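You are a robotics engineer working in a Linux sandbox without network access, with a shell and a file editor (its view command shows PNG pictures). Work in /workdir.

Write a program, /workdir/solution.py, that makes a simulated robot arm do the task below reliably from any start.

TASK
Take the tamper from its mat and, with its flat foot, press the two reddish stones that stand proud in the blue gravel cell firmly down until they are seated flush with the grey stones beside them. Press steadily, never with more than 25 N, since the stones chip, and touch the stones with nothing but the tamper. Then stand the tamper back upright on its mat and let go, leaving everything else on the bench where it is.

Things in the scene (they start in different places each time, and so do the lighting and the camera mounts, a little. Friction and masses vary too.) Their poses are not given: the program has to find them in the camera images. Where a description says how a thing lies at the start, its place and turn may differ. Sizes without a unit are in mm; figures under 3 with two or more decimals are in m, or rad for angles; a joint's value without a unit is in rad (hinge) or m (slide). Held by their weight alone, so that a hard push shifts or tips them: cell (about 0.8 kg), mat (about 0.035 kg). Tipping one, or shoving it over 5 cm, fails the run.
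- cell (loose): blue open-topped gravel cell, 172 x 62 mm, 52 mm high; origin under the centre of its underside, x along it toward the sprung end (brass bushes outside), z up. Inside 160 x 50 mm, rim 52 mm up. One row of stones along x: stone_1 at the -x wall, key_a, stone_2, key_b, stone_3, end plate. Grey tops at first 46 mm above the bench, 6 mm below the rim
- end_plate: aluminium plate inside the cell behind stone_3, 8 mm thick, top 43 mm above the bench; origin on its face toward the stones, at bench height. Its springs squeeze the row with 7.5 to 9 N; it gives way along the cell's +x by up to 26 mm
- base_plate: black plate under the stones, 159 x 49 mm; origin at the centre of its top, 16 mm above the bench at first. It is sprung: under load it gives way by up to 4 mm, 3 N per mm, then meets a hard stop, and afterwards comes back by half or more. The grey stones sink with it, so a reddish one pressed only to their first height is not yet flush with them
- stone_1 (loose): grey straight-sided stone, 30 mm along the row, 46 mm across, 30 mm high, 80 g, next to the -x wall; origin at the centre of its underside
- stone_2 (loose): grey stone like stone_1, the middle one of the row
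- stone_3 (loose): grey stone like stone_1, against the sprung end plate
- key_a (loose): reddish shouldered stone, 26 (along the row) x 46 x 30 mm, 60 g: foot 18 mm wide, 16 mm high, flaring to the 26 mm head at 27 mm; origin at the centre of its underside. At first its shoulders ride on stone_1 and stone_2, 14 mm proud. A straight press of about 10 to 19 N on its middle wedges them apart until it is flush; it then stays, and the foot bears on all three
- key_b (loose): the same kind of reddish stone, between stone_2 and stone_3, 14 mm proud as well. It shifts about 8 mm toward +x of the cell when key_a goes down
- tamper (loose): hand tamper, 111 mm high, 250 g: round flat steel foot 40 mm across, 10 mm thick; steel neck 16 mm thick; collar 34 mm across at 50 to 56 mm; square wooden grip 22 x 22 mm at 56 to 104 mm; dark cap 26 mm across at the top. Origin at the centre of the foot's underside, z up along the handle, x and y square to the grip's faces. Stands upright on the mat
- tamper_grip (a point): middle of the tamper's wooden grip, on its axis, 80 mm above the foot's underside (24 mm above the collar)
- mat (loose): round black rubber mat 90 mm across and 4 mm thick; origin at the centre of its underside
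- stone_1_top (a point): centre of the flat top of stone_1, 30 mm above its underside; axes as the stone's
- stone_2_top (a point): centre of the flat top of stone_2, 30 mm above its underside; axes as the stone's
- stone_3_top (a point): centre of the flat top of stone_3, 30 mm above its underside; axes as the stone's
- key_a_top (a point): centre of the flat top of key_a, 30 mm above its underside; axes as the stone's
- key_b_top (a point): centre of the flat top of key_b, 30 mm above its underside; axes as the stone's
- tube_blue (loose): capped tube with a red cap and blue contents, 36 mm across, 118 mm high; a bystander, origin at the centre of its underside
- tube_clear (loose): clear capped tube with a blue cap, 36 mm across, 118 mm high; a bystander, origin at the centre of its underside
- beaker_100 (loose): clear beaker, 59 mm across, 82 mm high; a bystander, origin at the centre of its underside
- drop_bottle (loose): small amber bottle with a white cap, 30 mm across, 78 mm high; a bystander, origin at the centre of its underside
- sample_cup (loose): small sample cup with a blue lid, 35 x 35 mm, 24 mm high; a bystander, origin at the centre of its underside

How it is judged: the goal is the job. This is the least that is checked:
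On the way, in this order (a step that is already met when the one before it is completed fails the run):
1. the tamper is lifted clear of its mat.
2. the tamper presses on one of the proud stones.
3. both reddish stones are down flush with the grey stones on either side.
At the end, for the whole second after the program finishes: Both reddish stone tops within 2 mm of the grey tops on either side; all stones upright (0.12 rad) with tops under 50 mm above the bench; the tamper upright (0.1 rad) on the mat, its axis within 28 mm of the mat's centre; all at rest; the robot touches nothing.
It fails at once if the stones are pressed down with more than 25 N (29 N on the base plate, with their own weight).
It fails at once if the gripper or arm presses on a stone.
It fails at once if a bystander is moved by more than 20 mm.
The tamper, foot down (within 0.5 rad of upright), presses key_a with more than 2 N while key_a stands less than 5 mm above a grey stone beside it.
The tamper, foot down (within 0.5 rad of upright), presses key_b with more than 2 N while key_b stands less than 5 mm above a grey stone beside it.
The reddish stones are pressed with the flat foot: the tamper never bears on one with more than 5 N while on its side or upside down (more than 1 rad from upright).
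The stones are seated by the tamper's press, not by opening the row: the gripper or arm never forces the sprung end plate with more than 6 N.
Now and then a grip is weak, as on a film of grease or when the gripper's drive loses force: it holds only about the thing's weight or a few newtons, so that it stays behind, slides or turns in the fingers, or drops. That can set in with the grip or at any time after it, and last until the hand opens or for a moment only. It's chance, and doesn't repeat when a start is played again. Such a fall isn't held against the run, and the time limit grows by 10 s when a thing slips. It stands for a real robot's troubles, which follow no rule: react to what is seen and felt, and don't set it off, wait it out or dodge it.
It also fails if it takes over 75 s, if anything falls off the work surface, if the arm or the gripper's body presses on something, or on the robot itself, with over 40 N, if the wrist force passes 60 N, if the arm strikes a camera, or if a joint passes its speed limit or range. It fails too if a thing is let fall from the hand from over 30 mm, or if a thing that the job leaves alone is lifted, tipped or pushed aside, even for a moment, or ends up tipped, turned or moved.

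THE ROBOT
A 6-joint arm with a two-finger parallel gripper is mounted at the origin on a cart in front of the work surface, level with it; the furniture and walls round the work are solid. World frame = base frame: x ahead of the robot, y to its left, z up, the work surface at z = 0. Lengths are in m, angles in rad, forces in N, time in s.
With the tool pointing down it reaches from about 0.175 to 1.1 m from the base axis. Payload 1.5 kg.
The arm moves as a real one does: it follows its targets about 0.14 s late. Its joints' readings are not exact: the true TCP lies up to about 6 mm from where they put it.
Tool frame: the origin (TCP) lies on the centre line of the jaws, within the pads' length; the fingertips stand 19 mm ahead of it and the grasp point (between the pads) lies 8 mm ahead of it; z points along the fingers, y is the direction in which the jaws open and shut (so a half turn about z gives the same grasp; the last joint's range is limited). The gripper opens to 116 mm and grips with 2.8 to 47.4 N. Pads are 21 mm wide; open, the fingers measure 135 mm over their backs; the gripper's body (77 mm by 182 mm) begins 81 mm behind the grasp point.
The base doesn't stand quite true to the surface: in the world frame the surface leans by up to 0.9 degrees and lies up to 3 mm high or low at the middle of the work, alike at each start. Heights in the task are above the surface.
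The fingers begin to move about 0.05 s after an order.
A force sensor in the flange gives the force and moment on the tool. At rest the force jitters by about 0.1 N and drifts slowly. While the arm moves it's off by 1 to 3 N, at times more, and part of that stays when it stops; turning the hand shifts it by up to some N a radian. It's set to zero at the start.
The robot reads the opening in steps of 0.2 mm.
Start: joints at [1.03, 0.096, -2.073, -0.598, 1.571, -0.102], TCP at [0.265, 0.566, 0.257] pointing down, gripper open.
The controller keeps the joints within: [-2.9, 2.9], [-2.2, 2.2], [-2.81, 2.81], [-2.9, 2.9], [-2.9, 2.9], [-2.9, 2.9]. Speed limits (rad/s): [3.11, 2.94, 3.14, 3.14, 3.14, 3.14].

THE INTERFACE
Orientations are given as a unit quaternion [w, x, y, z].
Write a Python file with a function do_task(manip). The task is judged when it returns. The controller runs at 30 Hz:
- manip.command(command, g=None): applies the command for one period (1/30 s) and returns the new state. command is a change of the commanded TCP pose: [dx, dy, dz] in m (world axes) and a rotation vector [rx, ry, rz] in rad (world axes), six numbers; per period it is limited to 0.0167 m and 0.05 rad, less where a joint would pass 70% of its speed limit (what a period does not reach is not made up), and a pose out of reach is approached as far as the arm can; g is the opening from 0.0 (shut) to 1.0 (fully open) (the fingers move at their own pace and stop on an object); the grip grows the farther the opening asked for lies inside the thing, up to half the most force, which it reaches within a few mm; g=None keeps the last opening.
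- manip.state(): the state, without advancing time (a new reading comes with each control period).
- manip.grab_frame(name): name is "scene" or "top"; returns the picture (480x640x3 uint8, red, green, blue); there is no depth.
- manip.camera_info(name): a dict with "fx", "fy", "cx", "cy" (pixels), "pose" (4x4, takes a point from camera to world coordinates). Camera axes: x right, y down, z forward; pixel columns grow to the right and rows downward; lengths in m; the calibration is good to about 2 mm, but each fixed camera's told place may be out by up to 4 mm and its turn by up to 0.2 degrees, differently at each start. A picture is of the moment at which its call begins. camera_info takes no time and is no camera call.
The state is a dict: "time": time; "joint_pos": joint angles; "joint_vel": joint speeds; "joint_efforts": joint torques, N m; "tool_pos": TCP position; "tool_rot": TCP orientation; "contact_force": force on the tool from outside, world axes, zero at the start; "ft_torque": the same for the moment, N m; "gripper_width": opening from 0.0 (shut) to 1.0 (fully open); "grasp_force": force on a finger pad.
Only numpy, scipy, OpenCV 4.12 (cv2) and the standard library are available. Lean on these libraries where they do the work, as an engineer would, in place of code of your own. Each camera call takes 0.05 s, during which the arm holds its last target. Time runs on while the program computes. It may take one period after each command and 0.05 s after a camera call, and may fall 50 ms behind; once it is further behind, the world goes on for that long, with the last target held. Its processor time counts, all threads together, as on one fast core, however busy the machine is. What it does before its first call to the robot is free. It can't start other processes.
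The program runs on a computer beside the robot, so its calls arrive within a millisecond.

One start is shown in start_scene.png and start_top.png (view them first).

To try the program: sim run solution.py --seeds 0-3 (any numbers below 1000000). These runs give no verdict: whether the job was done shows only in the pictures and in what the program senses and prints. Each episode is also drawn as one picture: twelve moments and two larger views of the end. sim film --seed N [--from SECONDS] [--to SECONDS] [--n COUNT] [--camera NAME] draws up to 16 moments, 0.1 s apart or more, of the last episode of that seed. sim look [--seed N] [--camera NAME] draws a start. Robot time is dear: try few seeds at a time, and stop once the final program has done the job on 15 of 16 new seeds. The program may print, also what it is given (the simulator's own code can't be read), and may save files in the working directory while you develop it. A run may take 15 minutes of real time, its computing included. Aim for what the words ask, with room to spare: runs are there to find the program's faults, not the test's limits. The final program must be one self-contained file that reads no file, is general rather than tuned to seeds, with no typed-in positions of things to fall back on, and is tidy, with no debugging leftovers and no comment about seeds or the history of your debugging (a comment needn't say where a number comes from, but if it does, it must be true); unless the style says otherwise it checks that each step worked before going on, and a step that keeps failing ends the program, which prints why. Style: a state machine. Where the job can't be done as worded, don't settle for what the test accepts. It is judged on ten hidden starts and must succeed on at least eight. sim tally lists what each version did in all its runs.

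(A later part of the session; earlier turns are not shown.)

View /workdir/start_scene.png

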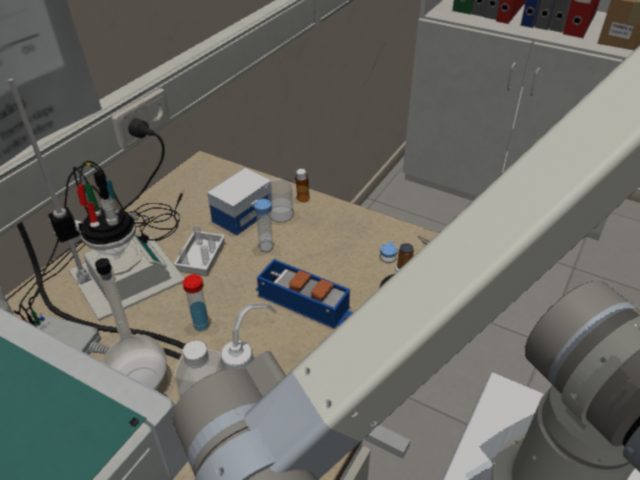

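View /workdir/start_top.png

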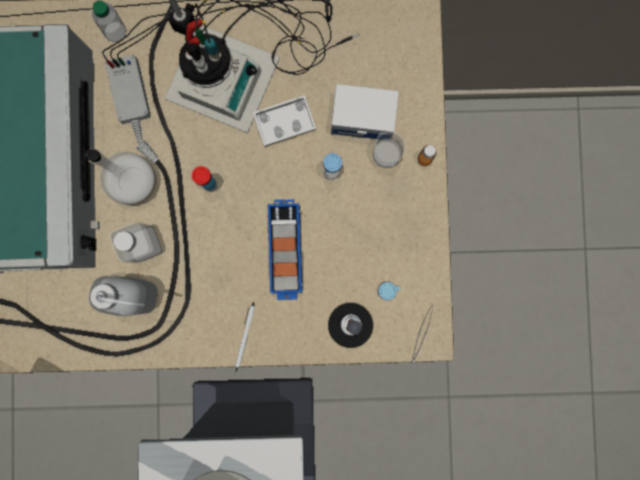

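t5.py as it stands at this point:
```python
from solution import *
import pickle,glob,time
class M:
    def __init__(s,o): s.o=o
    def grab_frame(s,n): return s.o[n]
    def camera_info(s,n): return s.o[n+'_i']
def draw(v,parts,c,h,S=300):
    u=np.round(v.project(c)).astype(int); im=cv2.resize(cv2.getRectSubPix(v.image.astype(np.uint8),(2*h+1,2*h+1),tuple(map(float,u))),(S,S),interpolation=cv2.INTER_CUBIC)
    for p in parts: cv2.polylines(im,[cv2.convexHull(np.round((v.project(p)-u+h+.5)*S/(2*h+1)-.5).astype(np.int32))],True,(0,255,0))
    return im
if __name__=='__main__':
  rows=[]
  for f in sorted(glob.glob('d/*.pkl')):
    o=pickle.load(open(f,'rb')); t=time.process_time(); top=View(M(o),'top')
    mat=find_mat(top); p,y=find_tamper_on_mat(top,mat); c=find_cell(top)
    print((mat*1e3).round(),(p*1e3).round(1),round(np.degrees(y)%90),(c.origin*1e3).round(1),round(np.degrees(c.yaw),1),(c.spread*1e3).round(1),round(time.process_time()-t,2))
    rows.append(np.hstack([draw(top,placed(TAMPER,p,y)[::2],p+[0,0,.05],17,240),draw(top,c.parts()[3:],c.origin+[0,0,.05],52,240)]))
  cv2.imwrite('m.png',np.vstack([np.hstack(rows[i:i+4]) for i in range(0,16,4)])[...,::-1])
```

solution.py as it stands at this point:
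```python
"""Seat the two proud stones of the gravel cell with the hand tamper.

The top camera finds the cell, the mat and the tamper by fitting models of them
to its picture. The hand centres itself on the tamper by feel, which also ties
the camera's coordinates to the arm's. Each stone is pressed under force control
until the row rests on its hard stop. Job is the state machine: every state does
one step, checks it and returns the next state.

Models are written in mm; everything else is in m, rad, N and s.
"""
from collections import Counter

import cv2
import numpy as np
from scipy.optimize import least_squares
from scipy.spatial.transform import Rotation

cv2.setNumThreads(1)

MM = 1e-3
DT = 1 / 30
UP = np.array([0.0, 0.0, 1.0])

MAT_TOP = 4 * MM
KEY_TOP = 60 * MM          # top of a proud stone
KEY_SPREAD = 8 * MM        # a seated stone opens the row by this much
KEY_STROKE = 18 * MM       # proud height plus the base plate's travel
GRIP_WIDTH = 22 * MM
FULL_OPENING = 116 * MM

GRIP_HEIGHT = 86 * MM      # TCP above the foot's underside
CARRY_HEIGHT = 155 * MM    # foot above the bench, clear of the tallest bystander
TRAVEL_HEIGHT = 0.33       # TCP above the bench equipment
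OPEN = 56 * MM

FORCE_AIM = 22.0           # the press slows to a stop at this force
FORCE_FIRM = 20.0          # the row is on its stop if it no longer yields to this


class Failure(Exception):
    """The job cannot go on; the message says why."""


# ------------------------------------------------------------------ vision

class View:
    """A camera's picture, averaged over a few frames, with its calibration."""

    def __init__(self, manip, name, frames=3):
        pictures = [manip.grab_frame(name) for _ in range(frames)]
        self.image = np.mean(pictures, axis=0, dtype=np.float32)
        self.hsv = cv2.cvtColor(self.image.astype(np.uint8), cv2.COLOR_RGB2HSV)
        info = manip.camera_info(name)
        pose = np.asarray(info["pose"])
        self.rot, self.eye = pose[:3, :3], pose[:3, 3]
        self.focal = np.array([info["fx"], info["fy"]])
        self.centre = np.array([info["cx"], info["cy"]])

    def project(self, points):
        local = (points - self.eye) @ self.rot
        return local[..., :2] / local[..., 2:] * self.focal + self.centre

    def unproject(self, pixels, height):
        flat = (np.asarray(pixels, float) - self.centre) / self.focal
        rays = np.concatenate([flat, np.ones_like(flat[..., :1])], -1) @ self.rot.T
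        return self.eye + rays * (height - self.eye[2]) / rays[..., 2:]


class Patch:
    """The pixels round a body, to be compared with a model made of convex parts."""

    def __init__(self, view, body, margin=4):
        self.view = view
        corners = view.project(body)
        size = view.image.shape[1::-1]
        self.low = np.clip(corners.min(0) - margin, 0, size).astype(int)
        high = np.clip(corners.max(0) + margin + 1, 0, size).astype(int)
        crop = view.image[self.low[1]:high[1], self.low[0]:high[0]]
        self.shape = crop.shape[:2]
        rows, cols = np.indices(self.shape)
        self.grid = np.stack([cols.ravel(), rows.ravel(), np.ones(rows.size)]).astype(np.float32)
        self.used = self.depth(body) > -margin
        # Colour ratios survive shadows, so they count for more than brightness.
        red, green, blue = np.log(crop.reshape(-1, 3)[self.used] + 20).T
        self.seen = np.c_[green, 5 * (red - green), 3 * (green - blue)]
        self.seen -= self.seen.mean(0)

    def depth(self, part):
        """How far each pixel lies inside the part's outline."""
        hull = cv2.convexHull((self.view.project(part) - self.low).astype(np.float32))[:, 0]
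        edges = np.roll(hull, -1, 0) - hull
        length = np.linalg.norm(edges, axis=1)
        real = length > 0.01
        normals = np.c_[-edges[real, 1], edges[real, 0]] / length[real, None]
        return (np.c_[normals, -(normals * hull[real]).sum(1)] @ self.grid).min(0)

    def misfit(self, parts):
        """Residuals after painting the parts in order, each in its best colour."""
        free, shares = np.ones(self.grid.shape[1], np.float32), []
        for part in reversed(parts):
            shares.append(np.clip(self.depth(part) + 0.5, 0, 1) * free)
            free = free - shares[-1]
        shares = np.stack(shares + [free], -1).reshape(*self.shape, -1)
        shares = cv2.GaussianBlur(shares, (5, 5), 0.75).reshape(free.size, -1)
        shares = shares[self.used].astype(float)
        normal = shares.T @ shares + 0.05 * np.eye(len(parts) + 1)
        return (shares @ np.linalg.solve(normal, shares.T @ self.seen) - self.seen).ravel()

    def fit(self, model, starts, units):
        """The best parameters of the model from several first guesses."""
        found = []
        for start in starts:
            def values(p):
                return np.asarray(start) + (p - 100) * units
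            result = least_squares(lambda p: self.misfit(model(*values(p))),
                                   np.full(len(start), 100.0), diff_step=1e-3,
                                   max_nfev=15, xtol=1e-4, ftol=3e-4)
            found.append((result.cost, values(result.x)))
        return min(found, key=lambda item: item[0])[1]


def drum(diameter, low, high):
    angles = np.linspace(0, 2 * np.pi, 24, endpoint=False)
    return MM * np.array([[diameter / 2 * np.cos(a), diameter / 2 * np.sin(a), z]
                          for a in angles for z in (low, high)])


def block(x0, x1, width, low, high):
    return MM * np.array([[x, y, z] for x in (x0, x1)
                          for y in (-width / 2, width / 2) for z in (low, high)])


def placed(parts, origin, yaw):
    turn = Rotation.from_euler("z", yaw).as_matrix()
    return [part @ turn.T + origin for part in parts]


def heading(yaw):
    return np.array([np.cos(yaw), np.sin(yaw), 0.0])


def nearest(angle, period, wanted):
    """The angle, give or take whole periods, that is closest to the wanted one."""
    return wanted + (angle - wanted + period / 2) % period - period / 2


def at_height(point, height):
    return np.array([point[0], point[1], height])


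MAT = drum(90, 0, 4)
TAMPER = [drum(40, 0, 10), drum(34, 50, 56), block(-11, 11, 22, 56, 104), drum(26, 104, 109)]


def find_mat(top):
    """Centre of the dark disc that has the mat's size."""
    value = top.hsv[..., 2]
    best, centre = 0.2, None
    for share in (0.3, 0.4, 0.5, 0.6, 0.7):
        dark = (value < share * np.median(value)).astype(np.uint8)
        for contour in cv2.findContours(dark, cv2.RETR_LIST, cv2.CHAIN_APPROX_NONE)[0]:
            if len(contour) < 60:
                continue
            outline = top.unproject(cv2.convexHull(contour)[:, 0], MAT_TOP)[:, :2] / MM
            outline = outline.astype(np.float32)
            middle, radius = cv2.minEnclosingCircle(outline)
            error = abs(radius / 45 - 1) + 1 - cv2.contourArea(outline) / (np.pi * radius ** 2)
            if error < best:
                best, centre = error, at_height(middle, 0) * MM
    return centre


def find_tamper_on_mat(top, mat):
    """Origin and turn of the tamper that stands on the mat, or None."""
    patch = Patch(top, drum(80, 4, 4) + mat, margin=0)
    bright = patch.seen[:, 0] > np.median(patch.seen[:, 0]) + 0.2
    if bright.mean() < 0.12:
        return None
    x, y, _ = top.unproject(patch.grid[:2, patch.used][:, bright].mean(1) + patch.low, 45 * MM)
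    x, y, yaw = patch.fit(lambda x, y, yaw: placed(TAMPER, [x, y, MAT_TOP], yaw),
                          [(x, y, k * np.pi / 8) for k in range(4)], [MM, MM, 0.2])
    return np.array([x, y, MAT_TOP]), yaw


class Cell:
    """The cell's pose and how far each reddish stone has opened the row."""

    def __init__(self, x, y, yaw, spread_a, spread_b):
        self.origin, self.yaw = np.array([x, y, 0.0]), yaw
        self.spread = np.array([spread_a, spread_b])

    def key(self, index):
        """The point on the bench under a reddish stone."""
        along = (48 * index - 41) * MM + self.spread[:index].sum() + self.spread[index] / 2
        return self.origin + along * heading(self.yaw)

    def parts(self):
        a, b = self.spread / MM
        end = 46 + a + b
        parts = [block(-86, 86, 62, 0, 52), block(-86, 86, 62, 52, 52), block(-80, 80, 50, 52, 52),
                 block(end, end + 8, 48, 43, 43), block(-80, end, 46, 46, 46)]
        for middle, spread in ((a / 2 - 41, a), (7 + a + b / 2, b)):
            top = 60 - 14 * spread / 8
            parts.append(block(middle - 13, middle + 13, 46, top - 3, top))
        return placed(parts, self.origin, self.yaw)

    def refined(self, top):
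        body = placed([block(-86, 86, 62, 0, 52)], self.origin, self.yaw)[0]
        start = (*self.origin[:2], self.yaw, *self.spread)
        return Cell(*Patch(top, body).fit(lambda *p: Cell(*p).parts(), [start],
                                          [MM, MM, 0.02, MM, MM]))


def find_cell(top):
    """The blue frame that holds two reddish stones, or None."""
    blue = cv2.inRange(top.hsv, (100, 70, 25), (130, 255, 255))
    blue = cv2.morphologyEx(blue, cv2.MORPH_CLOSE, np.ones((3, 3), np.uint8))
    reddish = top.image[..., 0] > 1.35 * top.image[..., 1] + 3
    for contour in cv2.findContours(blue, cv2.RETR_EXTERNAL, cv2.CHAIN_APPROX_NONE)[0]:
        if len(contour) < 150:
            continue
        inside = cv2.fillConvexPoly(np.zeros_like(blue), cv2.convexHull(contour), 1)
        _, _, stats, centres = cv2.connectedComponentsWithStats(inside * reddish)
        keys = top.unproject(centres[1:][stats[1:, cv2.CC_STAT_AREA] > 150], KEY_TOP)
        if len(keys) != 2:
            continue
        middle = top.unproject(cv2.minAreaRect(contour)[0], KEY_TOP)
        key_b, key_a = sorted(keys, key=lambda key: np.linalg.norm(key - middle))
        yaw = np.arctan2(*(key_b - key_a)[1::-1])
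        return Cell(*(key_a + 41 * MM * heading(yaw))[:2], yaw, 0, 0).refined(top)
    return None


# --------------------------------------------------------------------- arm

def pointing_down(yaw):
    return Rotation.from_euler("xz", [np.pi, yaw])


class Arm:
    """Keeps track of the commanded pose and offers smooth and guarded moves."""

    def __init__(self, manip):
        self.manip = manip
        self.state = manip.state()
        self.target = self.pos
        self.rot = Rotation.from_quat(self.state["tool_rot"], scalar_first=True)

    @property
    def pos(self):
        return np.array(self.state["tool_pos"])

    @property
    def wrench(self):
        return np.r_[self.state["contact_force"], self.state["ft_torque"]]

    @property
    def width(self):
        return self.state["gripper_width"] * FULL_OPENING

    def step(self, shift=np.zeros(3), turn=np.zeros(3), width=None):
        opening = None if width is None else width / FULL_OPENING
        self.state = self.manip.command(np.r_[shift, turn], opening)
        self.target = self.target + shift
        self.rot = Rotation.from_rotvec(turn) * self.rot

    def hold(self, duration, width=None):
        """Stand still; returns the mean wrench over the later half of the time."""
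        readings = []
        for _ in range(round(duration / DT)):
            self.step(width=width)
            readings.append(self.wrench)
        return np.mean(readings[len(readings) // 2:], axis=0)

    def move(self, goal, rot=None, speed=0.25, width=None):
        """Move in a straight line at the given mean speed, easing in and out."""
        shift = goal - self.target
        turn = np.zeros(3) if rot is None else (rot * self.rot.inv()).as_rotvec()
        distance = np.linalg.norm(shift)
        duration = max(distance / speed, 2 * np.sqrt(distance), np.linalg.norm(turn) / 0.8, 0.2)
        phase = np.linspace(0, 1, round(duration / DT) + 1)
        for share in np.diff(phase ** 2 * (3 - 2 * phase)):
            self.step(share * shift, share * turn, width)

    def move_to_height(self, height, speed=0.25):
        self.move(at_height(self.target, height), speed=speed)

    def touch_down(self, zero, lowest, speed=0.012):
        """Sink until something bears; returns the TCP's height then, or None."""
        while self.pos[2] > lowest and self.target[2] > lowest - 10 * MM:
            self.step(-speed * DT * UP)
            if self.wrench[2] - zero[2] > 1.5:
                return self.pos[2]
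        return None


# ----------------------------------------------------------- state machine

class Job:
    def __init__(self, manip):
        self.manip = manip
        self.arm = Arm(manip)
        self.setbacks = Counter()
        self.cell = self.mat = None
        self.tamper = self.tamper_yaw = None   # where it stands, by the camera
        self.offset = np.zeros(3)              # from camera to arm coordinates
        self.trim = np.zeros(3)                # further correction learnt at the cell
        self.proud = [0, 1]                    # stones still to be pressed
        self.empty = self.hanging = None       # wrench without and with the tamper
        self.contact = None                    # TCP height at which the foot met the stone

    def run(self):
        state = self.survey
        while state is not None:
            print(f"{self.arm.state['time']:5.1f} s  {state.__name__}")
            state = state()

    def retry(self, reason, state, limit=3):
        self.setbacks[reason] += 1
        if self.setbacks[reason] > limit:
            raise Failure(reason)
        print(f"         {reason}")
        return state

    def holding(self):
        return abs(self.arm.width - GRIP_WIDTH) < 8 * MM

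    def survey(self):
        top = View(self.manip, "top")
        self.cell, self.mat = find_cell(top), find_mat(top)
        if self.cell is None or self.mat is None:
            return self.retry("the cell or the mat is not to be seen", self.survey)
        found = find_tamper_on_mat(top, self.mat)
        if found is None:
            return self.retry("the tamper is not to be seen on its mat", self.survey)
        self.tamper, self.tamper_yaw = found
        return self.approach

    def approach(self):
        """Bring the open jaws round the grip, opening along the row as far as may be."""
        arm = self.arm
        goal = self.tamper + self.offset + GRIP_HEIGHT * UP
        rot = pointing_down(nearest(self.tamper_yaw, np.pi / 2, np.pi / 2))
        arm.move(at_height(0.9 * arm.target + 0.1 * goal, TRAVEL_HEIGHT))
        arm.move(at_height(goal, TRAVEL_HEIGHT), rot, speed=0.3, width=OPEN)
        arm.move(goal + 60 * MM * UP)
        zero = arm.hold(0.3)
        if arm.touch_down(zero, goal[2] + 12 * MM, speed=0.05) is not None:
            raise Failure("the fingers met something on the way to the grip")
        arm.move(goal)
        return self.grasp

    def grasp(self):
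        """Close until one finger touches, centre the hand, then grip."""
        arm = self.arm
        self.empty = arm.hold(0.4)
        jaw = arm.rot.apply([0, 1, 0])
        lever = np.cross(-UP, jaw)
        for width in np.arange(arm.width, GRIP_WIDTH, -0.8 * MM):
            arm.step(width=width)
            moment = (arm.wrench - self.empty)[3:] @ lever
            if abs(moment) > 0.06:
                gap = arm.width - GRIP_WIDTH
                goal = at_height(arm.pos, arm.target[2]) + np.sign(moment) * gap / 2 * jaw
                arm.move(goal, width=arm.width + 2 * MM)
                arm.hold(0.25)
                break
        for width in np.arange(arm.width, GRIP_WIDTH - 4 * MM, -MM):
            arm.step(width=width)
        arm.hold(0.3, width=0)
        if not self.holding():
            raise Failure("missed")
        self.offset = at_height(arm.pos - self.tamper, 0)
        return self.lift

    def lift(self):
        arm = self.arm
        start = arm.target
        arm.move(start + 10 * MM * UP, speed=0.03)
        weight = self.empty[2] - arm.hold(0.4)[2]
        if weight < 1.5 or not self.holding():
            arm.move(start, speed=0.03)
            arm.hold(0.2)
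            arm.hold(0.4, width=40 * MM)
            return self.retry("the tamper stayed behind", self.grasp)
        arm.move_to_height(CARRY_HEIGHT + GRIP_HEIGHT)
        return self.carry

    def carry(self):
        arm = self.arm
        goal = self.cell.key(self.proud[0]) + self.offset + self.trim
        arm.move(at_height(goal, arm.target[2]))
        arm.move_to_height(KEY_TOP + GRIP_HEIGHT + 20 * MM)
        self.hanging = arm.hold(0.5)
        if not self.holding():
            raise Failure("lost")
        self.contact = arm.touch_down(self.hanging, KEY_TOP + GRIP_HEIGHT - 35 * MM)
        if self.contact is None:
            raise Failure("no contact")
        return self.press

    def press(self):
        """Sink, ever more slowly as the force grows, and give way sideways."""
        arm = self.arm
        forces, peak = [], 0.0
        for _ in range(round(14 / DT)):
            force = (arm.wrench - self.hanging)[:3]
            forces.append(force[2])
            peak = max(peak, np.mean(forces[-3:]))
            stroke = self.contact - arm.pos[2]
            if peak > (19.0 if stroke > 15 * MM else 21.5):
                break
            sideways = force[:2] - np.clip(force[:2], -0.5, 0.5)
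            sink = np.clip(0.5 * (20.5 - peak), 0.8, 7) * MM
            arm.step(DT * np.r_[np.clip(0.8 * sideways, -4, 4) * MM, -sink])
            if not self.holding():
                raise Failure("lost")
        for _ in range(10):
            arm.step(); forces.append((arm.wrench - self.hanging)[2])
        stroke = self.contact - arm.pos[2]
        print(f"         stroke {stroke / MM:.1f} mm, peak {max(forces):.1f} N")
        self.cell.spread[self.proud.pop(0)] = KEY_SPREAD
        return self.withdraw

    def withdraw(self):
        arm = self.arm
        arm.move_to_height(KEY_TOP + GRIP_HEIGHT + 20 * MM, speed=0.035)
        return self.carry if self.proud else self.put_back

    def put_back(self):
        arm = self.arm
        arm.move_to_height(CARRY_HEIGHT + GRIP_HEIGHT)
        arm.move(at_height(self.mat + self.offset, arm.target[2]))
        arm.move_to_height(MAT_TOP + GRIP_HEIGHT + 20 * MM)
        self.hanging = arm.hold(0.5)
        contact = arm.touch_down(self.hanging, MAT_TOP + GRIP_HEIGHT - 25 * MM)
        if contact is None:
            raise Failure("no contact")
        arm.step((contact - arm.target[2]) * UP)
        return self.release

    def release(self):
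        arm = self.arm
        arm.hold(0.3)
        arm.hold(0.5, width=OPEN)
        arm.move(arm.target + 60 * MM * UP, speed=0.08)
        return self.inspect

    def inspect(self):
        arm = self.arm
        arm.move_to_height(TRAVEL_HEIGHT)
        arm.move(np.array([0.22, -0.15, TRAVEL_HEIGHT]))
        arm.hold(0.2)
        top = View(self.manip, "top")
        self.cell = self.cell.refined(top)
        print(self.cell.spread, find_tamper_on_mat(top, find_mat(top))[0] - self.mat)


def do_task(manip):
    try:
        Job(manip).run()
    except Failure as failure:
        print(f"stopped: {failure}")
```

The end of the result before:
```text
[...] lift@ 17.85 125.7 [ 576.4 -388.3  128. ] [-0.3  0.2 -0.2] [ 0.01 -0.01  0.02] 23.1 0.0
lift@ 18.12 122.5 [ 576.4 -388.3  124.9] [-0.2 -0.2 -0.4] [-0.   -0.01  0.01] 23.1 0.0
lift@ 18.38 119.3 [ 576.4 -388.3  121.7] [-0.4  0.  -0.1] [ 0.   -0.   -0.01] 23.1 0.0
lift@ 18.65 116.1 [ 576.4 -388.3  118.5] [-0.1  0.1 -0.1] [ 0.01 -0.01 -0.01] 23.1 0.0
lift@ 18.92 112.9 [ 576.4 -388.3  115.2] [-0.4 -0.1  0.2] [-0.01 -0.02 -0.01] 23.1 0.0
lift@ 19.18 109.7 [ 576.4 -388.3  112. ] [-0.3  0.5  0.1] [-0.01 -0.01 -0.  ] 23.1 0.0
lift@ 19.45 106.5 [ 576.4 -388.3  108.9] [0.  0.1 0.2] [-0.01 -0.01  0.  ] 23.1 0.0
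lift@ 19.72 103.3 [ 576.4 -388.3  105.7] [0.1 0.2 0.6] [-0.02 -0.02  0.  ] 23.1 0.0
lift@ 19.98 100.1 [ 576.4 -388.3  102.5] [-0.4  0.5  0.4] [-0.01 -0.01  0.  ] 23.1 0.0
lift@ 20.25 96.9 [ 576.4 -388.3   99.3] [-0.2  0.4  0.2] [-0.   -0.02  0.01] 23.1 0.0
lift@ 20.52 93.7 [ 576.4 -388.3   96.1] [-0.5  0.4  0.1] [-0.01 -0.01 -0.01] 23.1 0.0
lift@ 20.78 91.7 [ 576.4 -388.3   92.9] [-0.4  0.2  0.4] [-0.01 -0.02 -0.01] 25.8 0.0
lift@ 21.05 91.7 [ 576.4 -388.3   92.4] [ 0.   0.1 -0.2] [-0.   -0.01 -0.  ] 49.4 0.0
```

```bash
cd /workdir; cat > t7.py <<'E'
from t5 import *
def V(p): return View(M({'c':p[2],'c_i':p[3]}),'c')
for f in sorted(glob.glob('logs/*.pkl')):
    log,pics=pickle.load(open(f,'rb')); out=[]
    for tag in sorted({l['tag'] for l in log if l['tag'].startswith('press')}):
        i=[k for k,l in enumerate(log) if l['tag']==tag]
        W=np.array([np.r_[l['contact_force'],l['ft_torque']] for l in log]); w=W[i]-W[i[0]-15:i[0]-3].mean(0)
        fz=np.convolve(w[:,2],np.ones(3)/3)[:len(w)]; pk=np.maximum.accumulate(fz); d=pk-w[:,2]; k=d.argmax()
        L=np.linalg.lstsq(w[5:k-3][:,[0,2]],w[5:k-3,4],rcond=None)[0][0]
        out.append('wedge %.1f drop %.1f pre %.1f L %.3f t %.1f'%(pk[k],d[k],d[:k-4].max(),L,len(i)/30))
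    if not out: continue
    c=find_cell(V(pics[0])); s0=c.spread.copy(); c.spread[:]=.008
    c=c.refined(V([p for p in pics if p[1]=='top'][-1]))
    print(f[5:11],' | '.join(out),(s0*1e3).round(1),(c.spread*1e3).round(1),round((c.spread-s0).sum()*1e3,1))
E
python3 t7.py
```

```text
451273 wedge 17.2 drop 16.0 pre 0.7 L -0.284 t 7.4 | wedge 17.3 drop 9.4 pre 1.2 L -0.293 t 7.1 [ 3.1 -3.3] [9.8 6.2] 16.1
453642 wedge 18.8 drop 17.0 pre 1.7 L -0.295 t 10.1 | wedge 19.2 drop 13.1 pre 1.0 L -0.289 t 6.9 [1.3 0.7] [ 8.3 10.7] 17.1
456166 wedge 18.7 drop 16.1 pre 1.1 L -0.307 t 8.8 | wedge 17.2 drop 13.4 pre 1.3 L -0.291 t 8.0 [ 2.3 -1.4] [9.8 7.6] 16.5
456273 wedge 16.8 drop 15.1 pre 0.9 L -0.277 t 7.2 | wedge 16.1 drop 13.8 pre 0.9 L -0.289 t 6.4 [ 2.2 -1.3] [9.9 7.3] 16.3
457108 wedge 17.6 drop 14.6 pre 0.8 L -0.286 t 7.5 | wedge 16.8 drop 11.6 pre 0.9 L -0.281 t 7.4 [ 2. -1.] [8.1 9.8] 16.9
457344 wedge 17.8 drop 13.5 pre 1.2 L -0.277 t 4.4 | wedge 16.9 drop 11.2 pre 0.7 L -0.279 t 4.0 [ 2.4 -1.6] [9.9 7. ] 16.1
459079 wedge 14.6 drop 14.4 pre 0.7 L -0.281 t 5.4 | wedge 14.8 drop 10.5 pre 0.6 L -0.280 t 5.4 [1.2 0.5] [ 7.9 12. ] 18.2
459468 wedge 17.9 drop 15.5 pre 1.0 L -0.293 t 7.5 | wedge 16.7 drop 11.8 pre 1.0 L -0.305 t 7.1 [ 0.9 -0.4] [8.5 7.5] 15.5
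461365 wedge 16.3 drop 13.7 pre 0.5 L -0.294 t 6.6 | wedge 15.9 drop 11.6 pre 0.8 L -0.288 t 6.3 [ 2.2 -1.7] [9.5 7. ] 16.0
463010 wedge 16.9 drop 1.3 pre 1.0 L -0.276 t 9.8 | wedge 17.9 drop 13.8 pre 2.5 L -0.271 t 7.4 [ 2.2 -1.4] [7.8 6.4] 13.4
466289 wedge 17.2 drop 12.8 pre 0.6 L -0.293 t 4.3 | wedge 16.0 drop 13.1 pre 0.5 L -0.282 t 3.8 [ 2.6 -1.9] [9.4 7.6] 16.3
469831 wedge 15.6 drop 12.7 pre 0.4 L -0.300 t 6.1 | wedge 15.5 drop 9.6 pre 0.9 L -0.286 t 6.1 [ 2.  -1.1] [9.3 7.6] 16.0
478868 wedge 14.4 drop 13.7 pre 0.5 L -0.295 t 5.3 | wedge 14.0 drop 12.3 pre 0.6 L -0.300 t 5.1 [ 0.6 -0.4] [8.6 7.5] 15.9
479301 wedge 15.4 drop 13.5 pre 0.3 L -0.273 t 3.8 | wedge 15.0 drop 9.7 pre 0.5 L -0.289 t 3.5 [ 2.3 -0.7] [9.2 9.3] 16.9
480929 wedge 14.2 drop 13.1 pre 0.5 L -0.288 t 5.3 | wedge 14.9 drop 11.6 pre 0.7 L -0.271 t 5.1 [ 1.7 -0.8] [9.3 7.4] 15.9
481525 wedge 18.8 drop 15.8 pre 0.5 L -0.299 t 4.6 | wedge 17.4 drop 11.0 pre 0.7 L -0.290 t 4.2 [ 1.9 -0.5] [ 8.2 11.2] 18.1
481728 wedge 16.4 drop 13.2 pre 0.4 L -0.305 t 3.8 | wedge 15.7 drop 11.1 pre 0.8 L -0.285 t 3.6 [ 2.8 -1. ] [9.8 8.3] 16.4
483281 wedge 15.3 drop 12.5 pre 0.3 L -0.275 t 3.7 | wedge 14.7 drop 13.6 pre 0.4 L -0.286 t 3.4 [ 2.4 -1.8] [9.9 6.6] 15.8
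483312 wedge 16.5 drop 12.5 pre 0.4 L -0.278 t 4.1 | wedge 16.4 drop 12.9 pre 0.5 L -0.290 t 3.8 [ 1.6 -0.2] [9.  8.8] 16.4
```

```bash
cd /workdir; cat > tail.txt <<'E'
def support_height(point, cell, mat):
    """Height of whatever a tamper at this point would rest on."""
    for index in (0, 1):
        if cell.spread[index] < KEY_SPREAD / 2 and apart(point, cell.key(index)) < 20 * MM:
            return KEY_TOP
    if cell.covers(point):
        return ROW_TOP
    return MAT_TOP if apart(point, mat) < 45 * MM else 0.0


def fit_standing(top, point, cell, mat):
    """The upright tamper whose middle shows at about this point."""
    height = support_height(point, cell, mat)
    x, y, _ = top.unproject(top.project(point), height + 45 * MM)
    patch = Patch(top, drum(44, 0, 111) + [x, y, height])
    behind = (cell.parts() if cell.covers(point, 40 * MM) else []) + [MAT + mat]
    x, y, yaw = patch.fit(lambda x, y, yaw: behind + placed(TAMPER, [x, y, height], yaw),
                          [(x, y, k * np.pi / 8) for k in range(4)], [MM, MM, 0.2])
    return Tamper(np.array([x, y, height]), yaw, True)


def fit_lying(top, middle, yaw, mat):
    """The tamper on its side, its middle at about this point, either way round."""
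    height = MAT_TOP / 2 if apart(middle, mat) < 70 * MM else 0.0
    parts = [part[:, [2, 0, 1]] + [-55 * MM, 0, 16 * MM] for part in [drum(16, 10, 50)] + TAMPER]
    patch = Patch(top, np.vstack(placed(parts, at_height(middle, height), yaw)), margin=8)
    x, y, yaw = patch.fit(lambda x, y, yaw: [MAT + mat] + placed(parts, [x, y, height], yaw),
                          [(*middle[:2], yaw), (*middle[:2], yaw + np.pi)], [MM, MM, 0.03])
    return Tamper(np.array([x, y, height]) - 55 * MM * heading(yaw), yaw, False)


def find_moved_tamper(top, first, cell, mat, last_seen):
    """The tamper, found as what has appeared since the first picture, or None."""
    ground = top.unproject(np.dstack(np.indices(top.image.shape[:2])[::-1]), 15 * MM)
    change = np.diff(np.log(top.image + 5) - np.log(first.image + 5), axis=2)
    new = np.maximum(abs(change[..., 0]), abs(change.sum(2))) > 0.17
    from_mat, value = apart(ground, mat), top.hsv[..., 2]
    on_mat = from_mat < 41 * MM
    new[on_mat] = value[on_mat] > np.median(value[on_mat]) + 16
    row = np.zeros(new.shape, np.uint8)
    outline = cv2.convexHull(top.project(cell.parts()[0]).astype(np.int32))
    new &= cv2.fillConvexPoly(row, outline, 1) == 0
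    new = cv2.morphologyEx(new.astype(np.uint8), cv2.MORPH_OPEN, np.ones((3, 3), np.uint8))
    new = cv2.morphologyEx(new, cv2.MORPH_CLOSE, np.ones((7, 7), np.uint8))
    shapes = []
    for contour in cv2.findContours(new, cv2.RETR_EXTERNAL, cv2.CHAIN_APPROX_NONE)[0]:
        outline = top.unproject(contour[:, 0], 15 * MM)[:, :2] / MM
        middle, size, angle = cv2.minAreaRect(outline.astype(np.float32))
        if 24 < min(size) < 55 and max(size) < 135:
            yaw = np.radians(angle + 90 * (size[1] > size[0]))
            shapes.append((at_height(middle, 15) * MM, max(size), yaw))
    shapes = [shape for shape in shapes if apart(shape[0], last_seen) < 0.25]
    if not shapes:
        return fit_standing(top, last_seen, cell, mat) if cell.covers(last_seen) else None
    middle, length, yaw = min(shapes, key=lambda shape: apart(shape[0], last_seen))
    return fit_lying(top, middle, yaw, mat) if length > 75 else fit_standing(top, middle, cell, mat)


def find_caps(top):
    """Points on the red and light blue caps, taken to be at a tube's height."""
    caps = (cv2.inRange(top.hsv, (0, 130, 90), (3, 255, 255))
            | cv2.inRange(top.hsv, (174, 130, 90), (180, 255, 255))
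            | cv2.inRange(top.hsv, (85, 45, 110), (115, 125, 255)))
    caps = cv2.morphologyEx(caps, cv2.MORPH_OPEN, np.ones((9, 9), np.uint8))
    return top.unproject(np.argwhere(caps)[:, ::-1], 118 * MM)


# --------------------------------------------------------------------- arm

def pointing_down(yaw):
    return Rotation.from_euler("xz", [np.pi, yaw])


class Arm:
    """Keeps track of the commanded pose and offers smooth and guarded moves."""

    def __init__(self, manip):
        self.manip = manip
        self.state = manip.state()
        self.target = self.pos
        self.rot = Rotation.from_quat(self.state["tool_rot"], scalar_first=True)
        self.loaded = False

    @property
    def pos(self):
        return np.array(self.state["tool_pos"])

    @property
    def wrench(self):
        return np.r_[self.state["contact_force"], self.state["ft_torque"]]

    @property
    def width(self):
        return self.state["gripper_width"] * FULL_OPENING

    @property
    def firm(self):
        return self.state["grasp_force"] > 16

    def step(self, shift=np.zeros(3), turn=np.zeros(3), width=None):
        opening = None if width is None else width / FULL_OPENING
        self.state = self.manip.command(np.r_[shift, turn], opening)
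        self.target = self.target + shift
        self.rot = Rotation.from_rotvec(turn) * self.rot
        if self.loaded and self.width < GRIP_WIDTH - 4 * MM:
            self.loaded = False
            raise Dropped

    def hold(self, duration, width=None):
        """Stand still; returns the mean wrench over the later half of the time."""
        readings = []
        for _ in range(round(duration / DT)):
            self.step(width=width)
            readings.append(self.wrench)
        return np.mean(readings[len(readings) // 2:], axis=0)

    def let_go(self, width):
        self.loaded = False
        self.hold(0.35, width)

    def move(self, goal, rot=None, speed=0.25, width=None):
        """Move in a straight line at the given mean speed, easing in and out."""
        shift = goal - self.target
        turn = np.zeros(3) if rot is None else (rot * self.rot.inv()).as_rotvec()
        distance = np.linalg.norm(shift)
        duration = max(distance / speed, 2 * np.sqrt(distance), np.linalg.norm(turn) / 0.8, 0.2)
        phase = np.linspace(0, 1, round(duration / DT) + 1)
        for share in np.diff(phase ** 2 * (3 - 2 * phase)):
            self.step(share * shift, share * turn, width)

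    def move_to_height(self, height, speed=0.25):
        self.move(at_height(self.target, height), speed=speed)

    def touch_down(self, expected, lowest):
        """Sink, slowly near the expected height, until something bears.

        Returns the TCP's height at the touch (None if there was none) and the
        wrench from just before it.
        """
        readings = [self.hold(0.3)] * 8
        while self.target[2] > lowest:
            speed = np.clip(3 * (self.target[2] - expected - 4 * MM), 0.012, 0.035)
            self.step(-speed * DT * UP)
            free = np.median(readings[-18:], axis=0)
            if self.wrench[2] - free[2] > 2.2:
                height = self.pos[2]
                self.step((height - self.target[2]) * UP)
                if self.hold(0.2)[2] - free[2] > 1.5:
                    return height, free
            readings.append(self.wrench)
        return None, readings[-1]


# ----------------------------------------------------------- state machine

class Job:
    def __init__(self, manip):
        self.manip = manip
        self.arm = Arm(manip)
        self.setbacks = Counter()
        self.first = None            # top view at the start
        self.cell = self.mat = self.tamper = None
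        self.first_spread = None     # the row's opening as measured at the start
        self.proud = [0, 1]          # reddish stones still to be pressed
        self.touched = set()         # those whose height is no longer the first one
        self.offset = np.zeros(3)    # from the foot's place in the picture to the TCP's
        self.trim = np.zeros(3)      # correction of the aim after meeting the rim
        self.support = None          # height of what the tamper stands on when grasped
        self.reach = None            # from the foot's underside up to the TCP
        self.empty = None            # wrench without the tamper
        self.hanging = None          # wrench with the tamper hanging free
        self.last_seen = None        # where the hand last had the tamper
        self.verdict = None          # why the pressing was given up, if it was

    def run(self):
        state = self.survey
        while state is not None:
            print(f"{self.arm.state['time']:5.1f} s  {state.__name__}")
            try:
                state = state()
            except Dropped:
                state = self.retry("the tamper slipped out of the hand", self.stand_clear)

    def may_retry(self, reason, limit=3):
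        print(f"         {reason}")
        self.setbacks[reason] += 1
        return self.setbacks[reason] <= limit

    def retry(self, reason, state, limit=3):
        if not self.may_retry(reason, limit):
            raise Failure(reason)
        return state

    def press_again(self, reason):
        """Back off for another try, or to put the tamper away if it keeps failing."""
        if not self.may_retry(reason):
            self.proud, self.verdict = [], reason
        return self.withdraw

    def survey(self):
        top = self.first = View(self.manip, "top")
        self.cell, self.mat = find_cell(top), find_mat(top)
        if self.cell is None or self.mat is None:
            return self.retry("the cell or the mat is not to be seen", self.survey)
        self.tamper = find_tamper_on_mat(top, self.mat)
        if self.tamper is None:
            return self.retry("the tamper is not to be seen on its mat", self.survey)
        self.first_spread = self.cell.spread.sum()
        return self.approach

    def approach(self):
        """Bring the open jaws round the grip, square to two of its faces."""
        arm = self.arm
        self.support = self.tamper.origin[2]
        goal = self.tamper.origin + self.offset + GRIP_HEIGHT * UP
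        rot = pointing_down(nearest(self.tamper.yaw, np.pi / 2, np.pi / 2))
        if arm.target[2] < TRAVEL_HEIGHT - MM:
            arm.move(at_height(0.9 * arm.target + 0.1 * goal, TRAVEL_HEIGHT))
        arm.move(at_height(goal, TRAVEL_HEIGHT), rot, speed=0.3, width=OPEN)
        arm.move(goal + 55 * MM * UP)
        touch, _ = arm.touch_down(0.0, goal[2] + 22 * MM)
        if touch is not None:
            return self.retry("the fingers met something above the grip", self.stand_clear)
        arm.move(goal, speed=0.06)
        return self.grasp

    def grasp(self):
        """Close until one finger touches, centre the hand on the grip, then squeeze."""
        arm = self.arm
        self.empty = arm.hold(0.4)
        jaw = arm.rot.apply([0, 1, 0])
        for width in np.arange(arm.width, GRIP_WIDTH, -0.8 * MM):
            arm.step(width=width)
            moment = (arm.wrench - self.empty)[3:] @ np.cross(-UP, jaw)
            if abs(moment) > 0.06:
                shift = np.sign(moment) * (arm.width - GRIP_WIDTH) / 2 * jaw
                arm.move(at_height(arm.pos + shift, arm.target[2]), width=arm.width + 2 * MM)
                arm.hold(0.25)
                break
        for width in np.arange(arm.width, GRIP_WIDTH - 4 * MM, -MM):
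            arm.step(width=width)
        arm.hold(0.3, width=0)
        if arm.width < GRIP_WIDTH - 2 * MM:
            arm.let_go(OPEN)
            return self.retry("the jaws missed the grip", self.stand_clear)
        if arm.width > GRIP_WIDTH + 2 * MM:
            on_corners = arm.width > GRIP_WIDTH + 5 * MM
            arm.let_go(AJAR)
            if on_corners:
                arm.move(arm.target, Rotation.from_euler("z", -0.6) * arm.rot)
            return self.retry("the grip is not square in the jaws", self.grasp)
        if not arm.firm:
            return self.retry("the grip is weak", self.regrip, limit=5)
        if self.tamper is not None:
            self.offset = at_height(arm.pos - self.tamper.origin, 0)
        self.reach = arm.pos[2] - self.support
        self.tamper, arm.loaded = None, True
        return self.lift

    def regrip(self):
        """The tamper stands between the fingers: open them and go back to the grip."""
        self.arm.let_go(AJAR)
        self.arm.move_to_height(self.support + GRIP_HEIGHT, speed=0.05)
        return self.grasp

    def lift(self):
        """Raise the tamper a little and feel whether its weight came along."""
        arm = self.arm
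        arm.move(arm.target + 12 * MM * UP, speed=0.03)
        if self.empty[2] - arm.hold(0.4)[2] < 1.5 or not arm.firm:
            return self.retry("the tamper stayed behind", self.regrip, limit=5)
        return self.touch_stone if self.proud else self.put_back

    def carry_to(self, point):
        """Bring the foot above the point, with room for having slid in the fingers."""
        arm = self.arm
        goal = point + self.offset + self.reach * UP
        here = arm.target - self.offset
        if apart(here, point) < 30 * MM or (self.cell.covers(here) and self.cell.covers(point)):
            if arm.target[2] < goal[2] + HOVER - MM:
                arm.move_to_height(goal[2] + HOVER, speed=0.04)
            arm.move(goal + HOVER * UP, speed=0.1)
        else:
            arm.move_to_height(CARRY_HEIGHT + self.reach)
            arm.move(at_height(goal, arm.target[2]))
            arm.move(goal + 45 * MM * UP)

    def touch_stone(self):
        arm, index = self.arm, self.proud[0]
        self.carry_to(self.cell.key(index) + self.trim + KEY_TOP * UP)
        top = KEY_TOP - (BASE_SAG if self.touched else 0)
        touch, self.hanging = arm.touch_down(top + self.reach, ROW_TOP + self.reach - 20 * MM)
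        if touch is None:
            return self.press_again("the foot met nothing")
        if index in self.touched:
            top = np.clip(touch - self.reach, ROW_TOP, top)
        if touch - self.reach > top + 9 * MM or not arm.firm:
            self.support = top
            return self.retry("the tamper slid in the fingers", self.regrip)
        self.reach = touch - top
        self.touched.add(index)
        return self.press

    def press(self):
        """Sink, more slowly as the force grows and giving way sideways, until nothing yields.

        The force collapses when the stone's shoulders pass the grey stones. The
        hard stop is then close, so the rest of the way is a creep.
        """
        arm = self.arm
        loads, heights = [], []
        peak, snap_height, pause = 0.0, np.inf, 0
        for _ in range(round(20 / DT)):
            loads.append(arm.wrench - self.hanging)
            heights.append(arm.pos[2] - self.reach)
            force = np.mean(loads[-3:], axis=0)[2]
            peak = max(peak, force)
            if not arm.firm or heights[-1] < ROW_TOP - 22 * MM:
                self.support = max(heights[-1], ROW_TOP) + 2 * BASE_SAG
                arm.move_to_height(arm.pos[2] + 3 * MM)
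                return self.retry("the grip is weak", self.regrip, limit=5)
            stopped = len(heights) > 8 and heights[-8] - heights[-1] < 0.06 * MM
            if force > FORCE_MOST or (stopped and force > FORCE_FIRM and snap_height < np.inf):
                break
            creeping = snap_height - heights[-1] < 7 * MM
            if not creeping and loads[-1][2] < max(load[2] for load in loads[-5:]) - 5:
                snap_height, pause, creeping = heights[-1], 10, True
            sink = np.clip(0.5 * (21 - peak), 0.9, 7)
            if creeping:
                sink = 0 if pause > 0 else np.clip(0.3 * (17.5 - force), 0.7, 3)
                pause -= 1
            sideways = loads[-1][:2] - np.clip(loads[-1][:2], -0.5, 0.5)
            arm.step(np.r_[np.clip(0.8 * sideways, -4, 4), -sink] * MM * DT)
        else:
            return self.press_again("the stone does not come to a stop")
        print(f"         foot stopped {heights[-1] / MM:.1f} mm above the bench at {force:.1f} N")
        if heights[-1] > ROW_TOP + MM and snap_height - heights[-1] > 7 * MM:
            self.trim -= 4 * MM * self.blocked_side(np.array(loads), np.array(heights))
            return self.press_again("the foot stopped short of the grey stones")
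        self.cell.spread[self.proud.pop(0)] = KEY_SPREAD
        return self.withdraw

    def blocked_side(self, loads, heights):
        """Direction to the side of the rim that took the load off the stone, if one did."""
        moving = loads[heights > heights[-1] + 0.4 * MM]
        if len(moving) == 0:
            return np.zeros(3)
        added = loads[-3:].mean(0) - moving[-8:].mean(0)
        moment = added[3:] - np.cross(-(SENSOR_TO_TCP + self.reach) * UP, added[:3])
        roll = moment @ heading(self.cell.yaw)
        return np.sign(roll) * (abs(roll) > 0.03) * heading(self.cell.yaw + np.pi / 2)

    def withdraw(self):
        arm = self.arm
        height = np.clip(arm.pos[2] - self.reach + BASE_SAG, ROW_TOP, KEY_TOP)
        arm.move_to_height(KEY_TOP + HOVER + self.reach, speed=0.035)
        if arm.hold(0.3)[2] - self.hanging[2] > 1.6:
            self.support = height
            arm.move_to_height(height + self.reach + 12 * MM, speed=0.035)
            arm.touch_down(height + self.reach, height + self.reach - 4 * MM)
            return self.retry("the tamper stayed behind", self.regrip, limit=5)
        return self.touch_stone if self.proud else self.put_back

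    def put_back(self):
        self.carry_to(self.mat + MAT_TOP * UP)
        touch, _ = self.arm.touch_down(MAT_TOP + self.reach, MAT_TOP + GRIP_HEIGHT - 25 * MM)
        if touch is None:
            return self.retry("the foot did not meet the mat", self.put_back)
        return self.release

    def release(self):
        self.arm.let_go(OPEN)
        if self.arm.width < AJAR:
            return self.retry("the hand does not open", self.release)
        self.arm.move(self.arm.target + 55 * MM * UP, speed=0.1)
        return self.stand_clear

    def stand_clear(self):
        """Take the hand out of the top camera's view of the bench."""
        arm = self.arm
        self.last_seen = at_height(arm.pos - self.offset, 0.1)
        arm.move_to_height(TRAVEL_HEIGHT)
        bearing = np.arctan2(arm.target[1], arm.target[0])
        arm.move(at_height(PARK_RADIUS * heading(bearing), TRAVEL_HEIGHT), width=OPEN)
        arm.hold(0.2)
        return self.inspect

    def inspect(self):
        """See where the tamper is and whether the row has opened by both stones."""
        top = View(self.manip, "top")
        mat = find_mat(top)
        if mat is not None:
            self.mat = mat
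        self.cell = self.cell.refined(top)
        self.tamper = find_moved_tamper(top, self.first, self.cell, self.mat, self.last_seen)
        if self.tamper is None:
            return self.retry("the tamper is not to be seen", self.inspect)
        if not self.tamper.upright:
            return self.retry("the tamper lies on its side", self.stand_up)
        off_centre = apart(self.tamper.origin, self.mat)
        if self.proud or off_centre > 18 * MM:
            return self.retry("the tamper has to be fetched again", self.approach)
        if self.verdict:
            raise Failure(self.verdict)
        opened = self.cell.spread.sum() - self.first_spread
        print(f"         row opened by {opened / MM:.1f} mm, "
              f"tamper {off_centre / MM:.1f} mm from the mat's centre")
        if opened < 2 * KEY_SPREAD - 1.8 * MM:
            self.proud = [0, 1]
            return self.retry("a stone still stands proud", self.approach, limit=1)
        return None

    def stand_up(self):
        """Pinch the lying tamper near its cap and swing it up about the rim of its foot."""
        arm, along = self.arm, heading(self.tamper.yaw)
        across = np.cross(UP, along)
        pinch = self.tamper.origin + PINCH_HEIGHT * along
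        caps = find_caps(self.first) - pinch
        if (any(self.cell.covers(pinch + side * 25 * MM * across, 14 * MM) for side in (-1, 0, 1))
                or np.any((abs(caps @ along) < 45 * MM) & (abs(caps @ across) < 98 * MM))):
            raise Failure("the tamper lies where the hand has no room")
        goal = pinch + self.offset + FINGERTIP * UP
        rot = pointing_down(nearest(self.tamper.yaw, np.pi, 0.4))
        arm.move(at_height(goal, TRAVEL_HEIGHT), rot, width=AJAR + 6 * MM)
        arm.move(goal + 35 * MM * UP)
        touch, _ = arm.touch_down(goal[2] + 3 * MM, goal[2] - 14 * MM)
        if touch is None or touch > goal[2] + 14 * MM:
            return self.retry("the fingers did not get round the lying tamper", self.stand_clear)
        arm.move_to_height(touch + 7 * MM)
        arm.move_to_height(touch + 2 * MM)
        width = arm.width
        for _ in range(round(1.6 / DT)):
            width += np.clip(0.08 * (arm.state["grasp_force"] - PINCH_FORCE), -0.4, 0.4) * MM
            width = min(width, GRIP_WIDTH + 8 * MM)
            arm.step(width=width)
        if arm.width > GRIP_WIDTH - 4 * MM:
            start, radius = arm.target, np.hypot(PINCH_HEIGHT, 20 * MM)
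            lying, upright = np.arcsin(13 * MM / radius), np.arccos(-20 * MM / radius)
            for phase in np.linspace(0, 1, round(2 / DT)):
                angle = lying + (upright - lying) * phase ** 2 * (3 - 2 * phase)
                swing = (np.cos(angle) - np.cos(lying)) * along + (np.sin(angle) - np.sin(lying)) * UP
                arm.step(start + radius * swing - arm.target)
            arm.hold(0.3)
        return self.release


def do_task(manip):
    try:
        Job(manip).run()
        print("done: both stones are seated and the tamper stands on its mat")
    except Failure as failure:
        print(f"stopped: {failure}")
E
python3 - <<'E'
s=open('solution.py').read()
s=s[:s.index('# --------------------------------------------------------------------- arm')]+open('tail.txt').read()
a=s.index('MAT_TOP = 4'); b=s.index('# ------------------------------------------------------------------ vision')
s=s[:a]+'''MAT_TOP = 4 * MM
KEY_TOP = 60 * MM          # top of a proud stone
BASE_SAG = 2 * MM          # the base plate stays this low after a press
ROW_TOP = 44 * MM          # top of the seated row
KEY_SPREAD = 8 * MM        # a seated stone opens the row by this much
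GRIP_WIDTH = 22 * MM

FULL_OPENING = 116 * MM
OPEN = 54 * MM
AJAR = 40 * MM
FINGERTIP = 19 * MM        # ahead of the TCP
SENSOR_TO_TCP = 0.2

GRIP_HEIGHT = 88 * MM      # TCP above the foot's underside
PINCH_HEIGHT = 92 * MM     # where a lying tamper is taken, from its foot
HOVER = 20 * MM            # foot above a proud stone when changing stones
CARRY_HEIGHT = 150 * MM    # foot above the bench, clear of the tallest bystander
TRAVEL_HEIGHT = 0.33       # TCP of the empty hand, clear of the bench equipment
PARK_RADIUS = 0.25

FORCE_FIRM = 17.0          # a seated row that no longer yields to this is on its stop
FORCE_MOST = 21.5          # a press is broken off at this force
PINCH_FORCE = 5.0          # light enough for the tamper to turn between the pads

# yaw is the turn of the grip's faces if upright, else the direction from foot to cap.
Tamper = namedtuple("Tamper", "origin yaw upright")


class Failure(Exception):
    """The job cannot go on; the message says why."""


class Dropped(Exception):
    """The jaws have closed on nothing while they should hold the tamper."""


'''+s[b:]
s=s.replace("import Counter","import Counter, namedtuple")
s=s.replace("    return np.array([x, y, MAT_TOP]), yaw","    return Tamper(np.array([x, y, MAT_TOP]), yaw, True)").replace("Origin and turn of the tamper that","The tamper that")
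s=s.replace('''

MAT = drum''','''

def apart(points, other):
    """Distance as seen from above."""
    return np.linalg.norm((points - other)[..., :2], axis=-1)


MAT = drum''')
s=s.replace('''    def parts(self):''','''    def covers(self, point, margin=0.0):
        local = Rotation.from_euler("z", -self.yaw).apply(point - self.origin)
        return abs(local[0]) < 86 * MM + margin and abs(local[1]) < 31 * MM + margin

    def parts(self):''')
s=s.replace("    from_mat, value = apart(ground, mat), top.hsv[..., 2]\n    on_mat = from_mat < 41 * MM\n","    on_mat, value = apart(ground, mat) < 41 * MM, top.hsv[..., 2]\n")
open('solution.py','w').write(s)
w=open('wrap.txt').read()
w=w.replace("        if _L.tag.startswith('press'): _L.grab_frame('scene')\n","").replace("'carr'","'touc'")
w=w.replace("        _L.tag='end';","""        F=np.array([l['contact_force'][2] for l in _L.log]); pk=[]
        for t in sorted({l['tag'] for l in _L.log if l['tag'][:5]=='press'}):
            i=[k for k,l in enumerate(_L.log) if l['tag']==t]
            pk.append(round(float(F[i[0]-8:i[-1]+15].max()-np.median(F[i[0]-26:i[0]-8])),1))
        builtins.print('PEAKS',pk)
        _L.tag='end';""")
open('wrap.txt','w').write(w)
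E
cat > sm.sh <<'E'
grep -vE " s  |drawn|printed" $1 | sed 's/(forces.*limit)//'
E
cat solution.py wrap.txt > dev.py; sim run dev.py --seeds 9-16 > r.txt; sh sm.sh r.txt
```

```text
seed 9: ran (48.33 s, 0.77 s of it while the program computed)
  peaks : {'wrist_N': 21.42, 'joint_speed': 0.49}
    log 453642
             foot stopped 41.6 mm above the bench at 21.6 N
             foot stopped 42.0 mm above the bench at 22.1 N
             row opened by 17.1 mm, tamper 1.4 mm from the mat's centre
    done: both stones are seated and the tamper stands on its mat
    PEAKS [23.2, 23.9]
seed 10: ran (44.97 s, 0.7 s of it while the program computed)
  peaks : {'wrist_N': 20.72, 'joint_speed': 0.47}
    log 469831
             the grip is weak
             foot stopped 41.5 mm above the bench at 21.5 N
             foot stopped 41.6 mm above the bench at 21.7 N
             row opened by 16.1 mm, tamper 1.4 mm from the mat's centre
    done: both stones are seated and the tamper stands on its mat
    PEAKS [22.9, 23.1]
seed 11: ran (40.7 s, 0.8 s of it while the program computed)
  peaks : {'wrist_N': 19.94, 'joint_speed': 0.5}
    log 459079
             foot stopped 41.4 mm above the bench at 21.4 N
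             foot stopped 41.4 mm above the bench at 21.6 N
             row opened by 18.2 mm, tamper 1.1 mm from the mat's centre
    done: both stones are seated and the tamper stands on its mat
    PEAKS [21.7, 22.7]
seed 12: ran (47.48 s, 0.68 s of it while the program computed)
  peaks : {'wrist_N': 21.57, 'joint_speed': 0.41}
    log 463010
             foot stopped 41.4 mm above the bench at 22.2 N
             foot stopped 41.5 mm above the bench at 22.1 N
             row opened by 16.2 mm, tamper 1.9 mm from the mat's centre
    done: both stones are seated and the tamper stands on its mat
    PEAKS [24.0, 24.2]
seed 13: ran (42.8 s, 0.5 s of it while the program computed)
  peaks : {'wrist_N': 20.48, 'joint_speed': 0.47}
    log 480929
             foot stopped 32.1 mm above the bench at 21.7 N
             foot stopped 41.3 mm above the bench at 21.9 N
             row opened by 15.8 mm, tamper 1.1 mm from the mat's centre
    done: both stones are seated and the tamper stands on its mat
    PEAKS [22.7, 23.0]
seed 14: ran (45.64 s, 0.78 s of it while the program computed)
  peaks : {'wrist_N': 20.32, 'joint_speed': 0.51}
    log 457108
             foot stopped 41.7 mm above the bench at 21.6 N
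             foot stopped 41.8 mm above the bench at 21.6 N
             row opened by 17.1 mm, tamper 1.8 mm from the mat's centre
    done: both stones are seated and the tamper stands on its mat
    PEAKS [23.2, 22.2]
seed 15: ran (44.06 s, 0.49 s of it while the program computed)
  peaks : {'wrist_N': 21.03, 'joint_speed': 0.41}
    log 459468
             foot stopped 41.5 mm above the bench at 22.0 N
             foot stopped 41.7 mm above the bench at 21.6 N
             row opened by 15.4 mm, tamper 0.7 mm from the mat's centre
    done: both stones are seated and the tamper stands on its mat
    PEAKS [23.6, 22.7]
seed 16: ran (42.28 s, 0.22 s of it while the program computed)
  peaks : {'wrist_N': 23.1, 'joint_speed': 0.52}
    log 456273
             foot stopped 41.5 mm above the bench at 22.1 N
             foot stopped 41.9 mm above the bench at 22.2 N
             row opened by 16.2 mm, tamper 1.0 mm from the mat's centre
    done: both stones are seated and the tamper stands on its mat
    PEAKS [26.0, 24.7]
8 run
```

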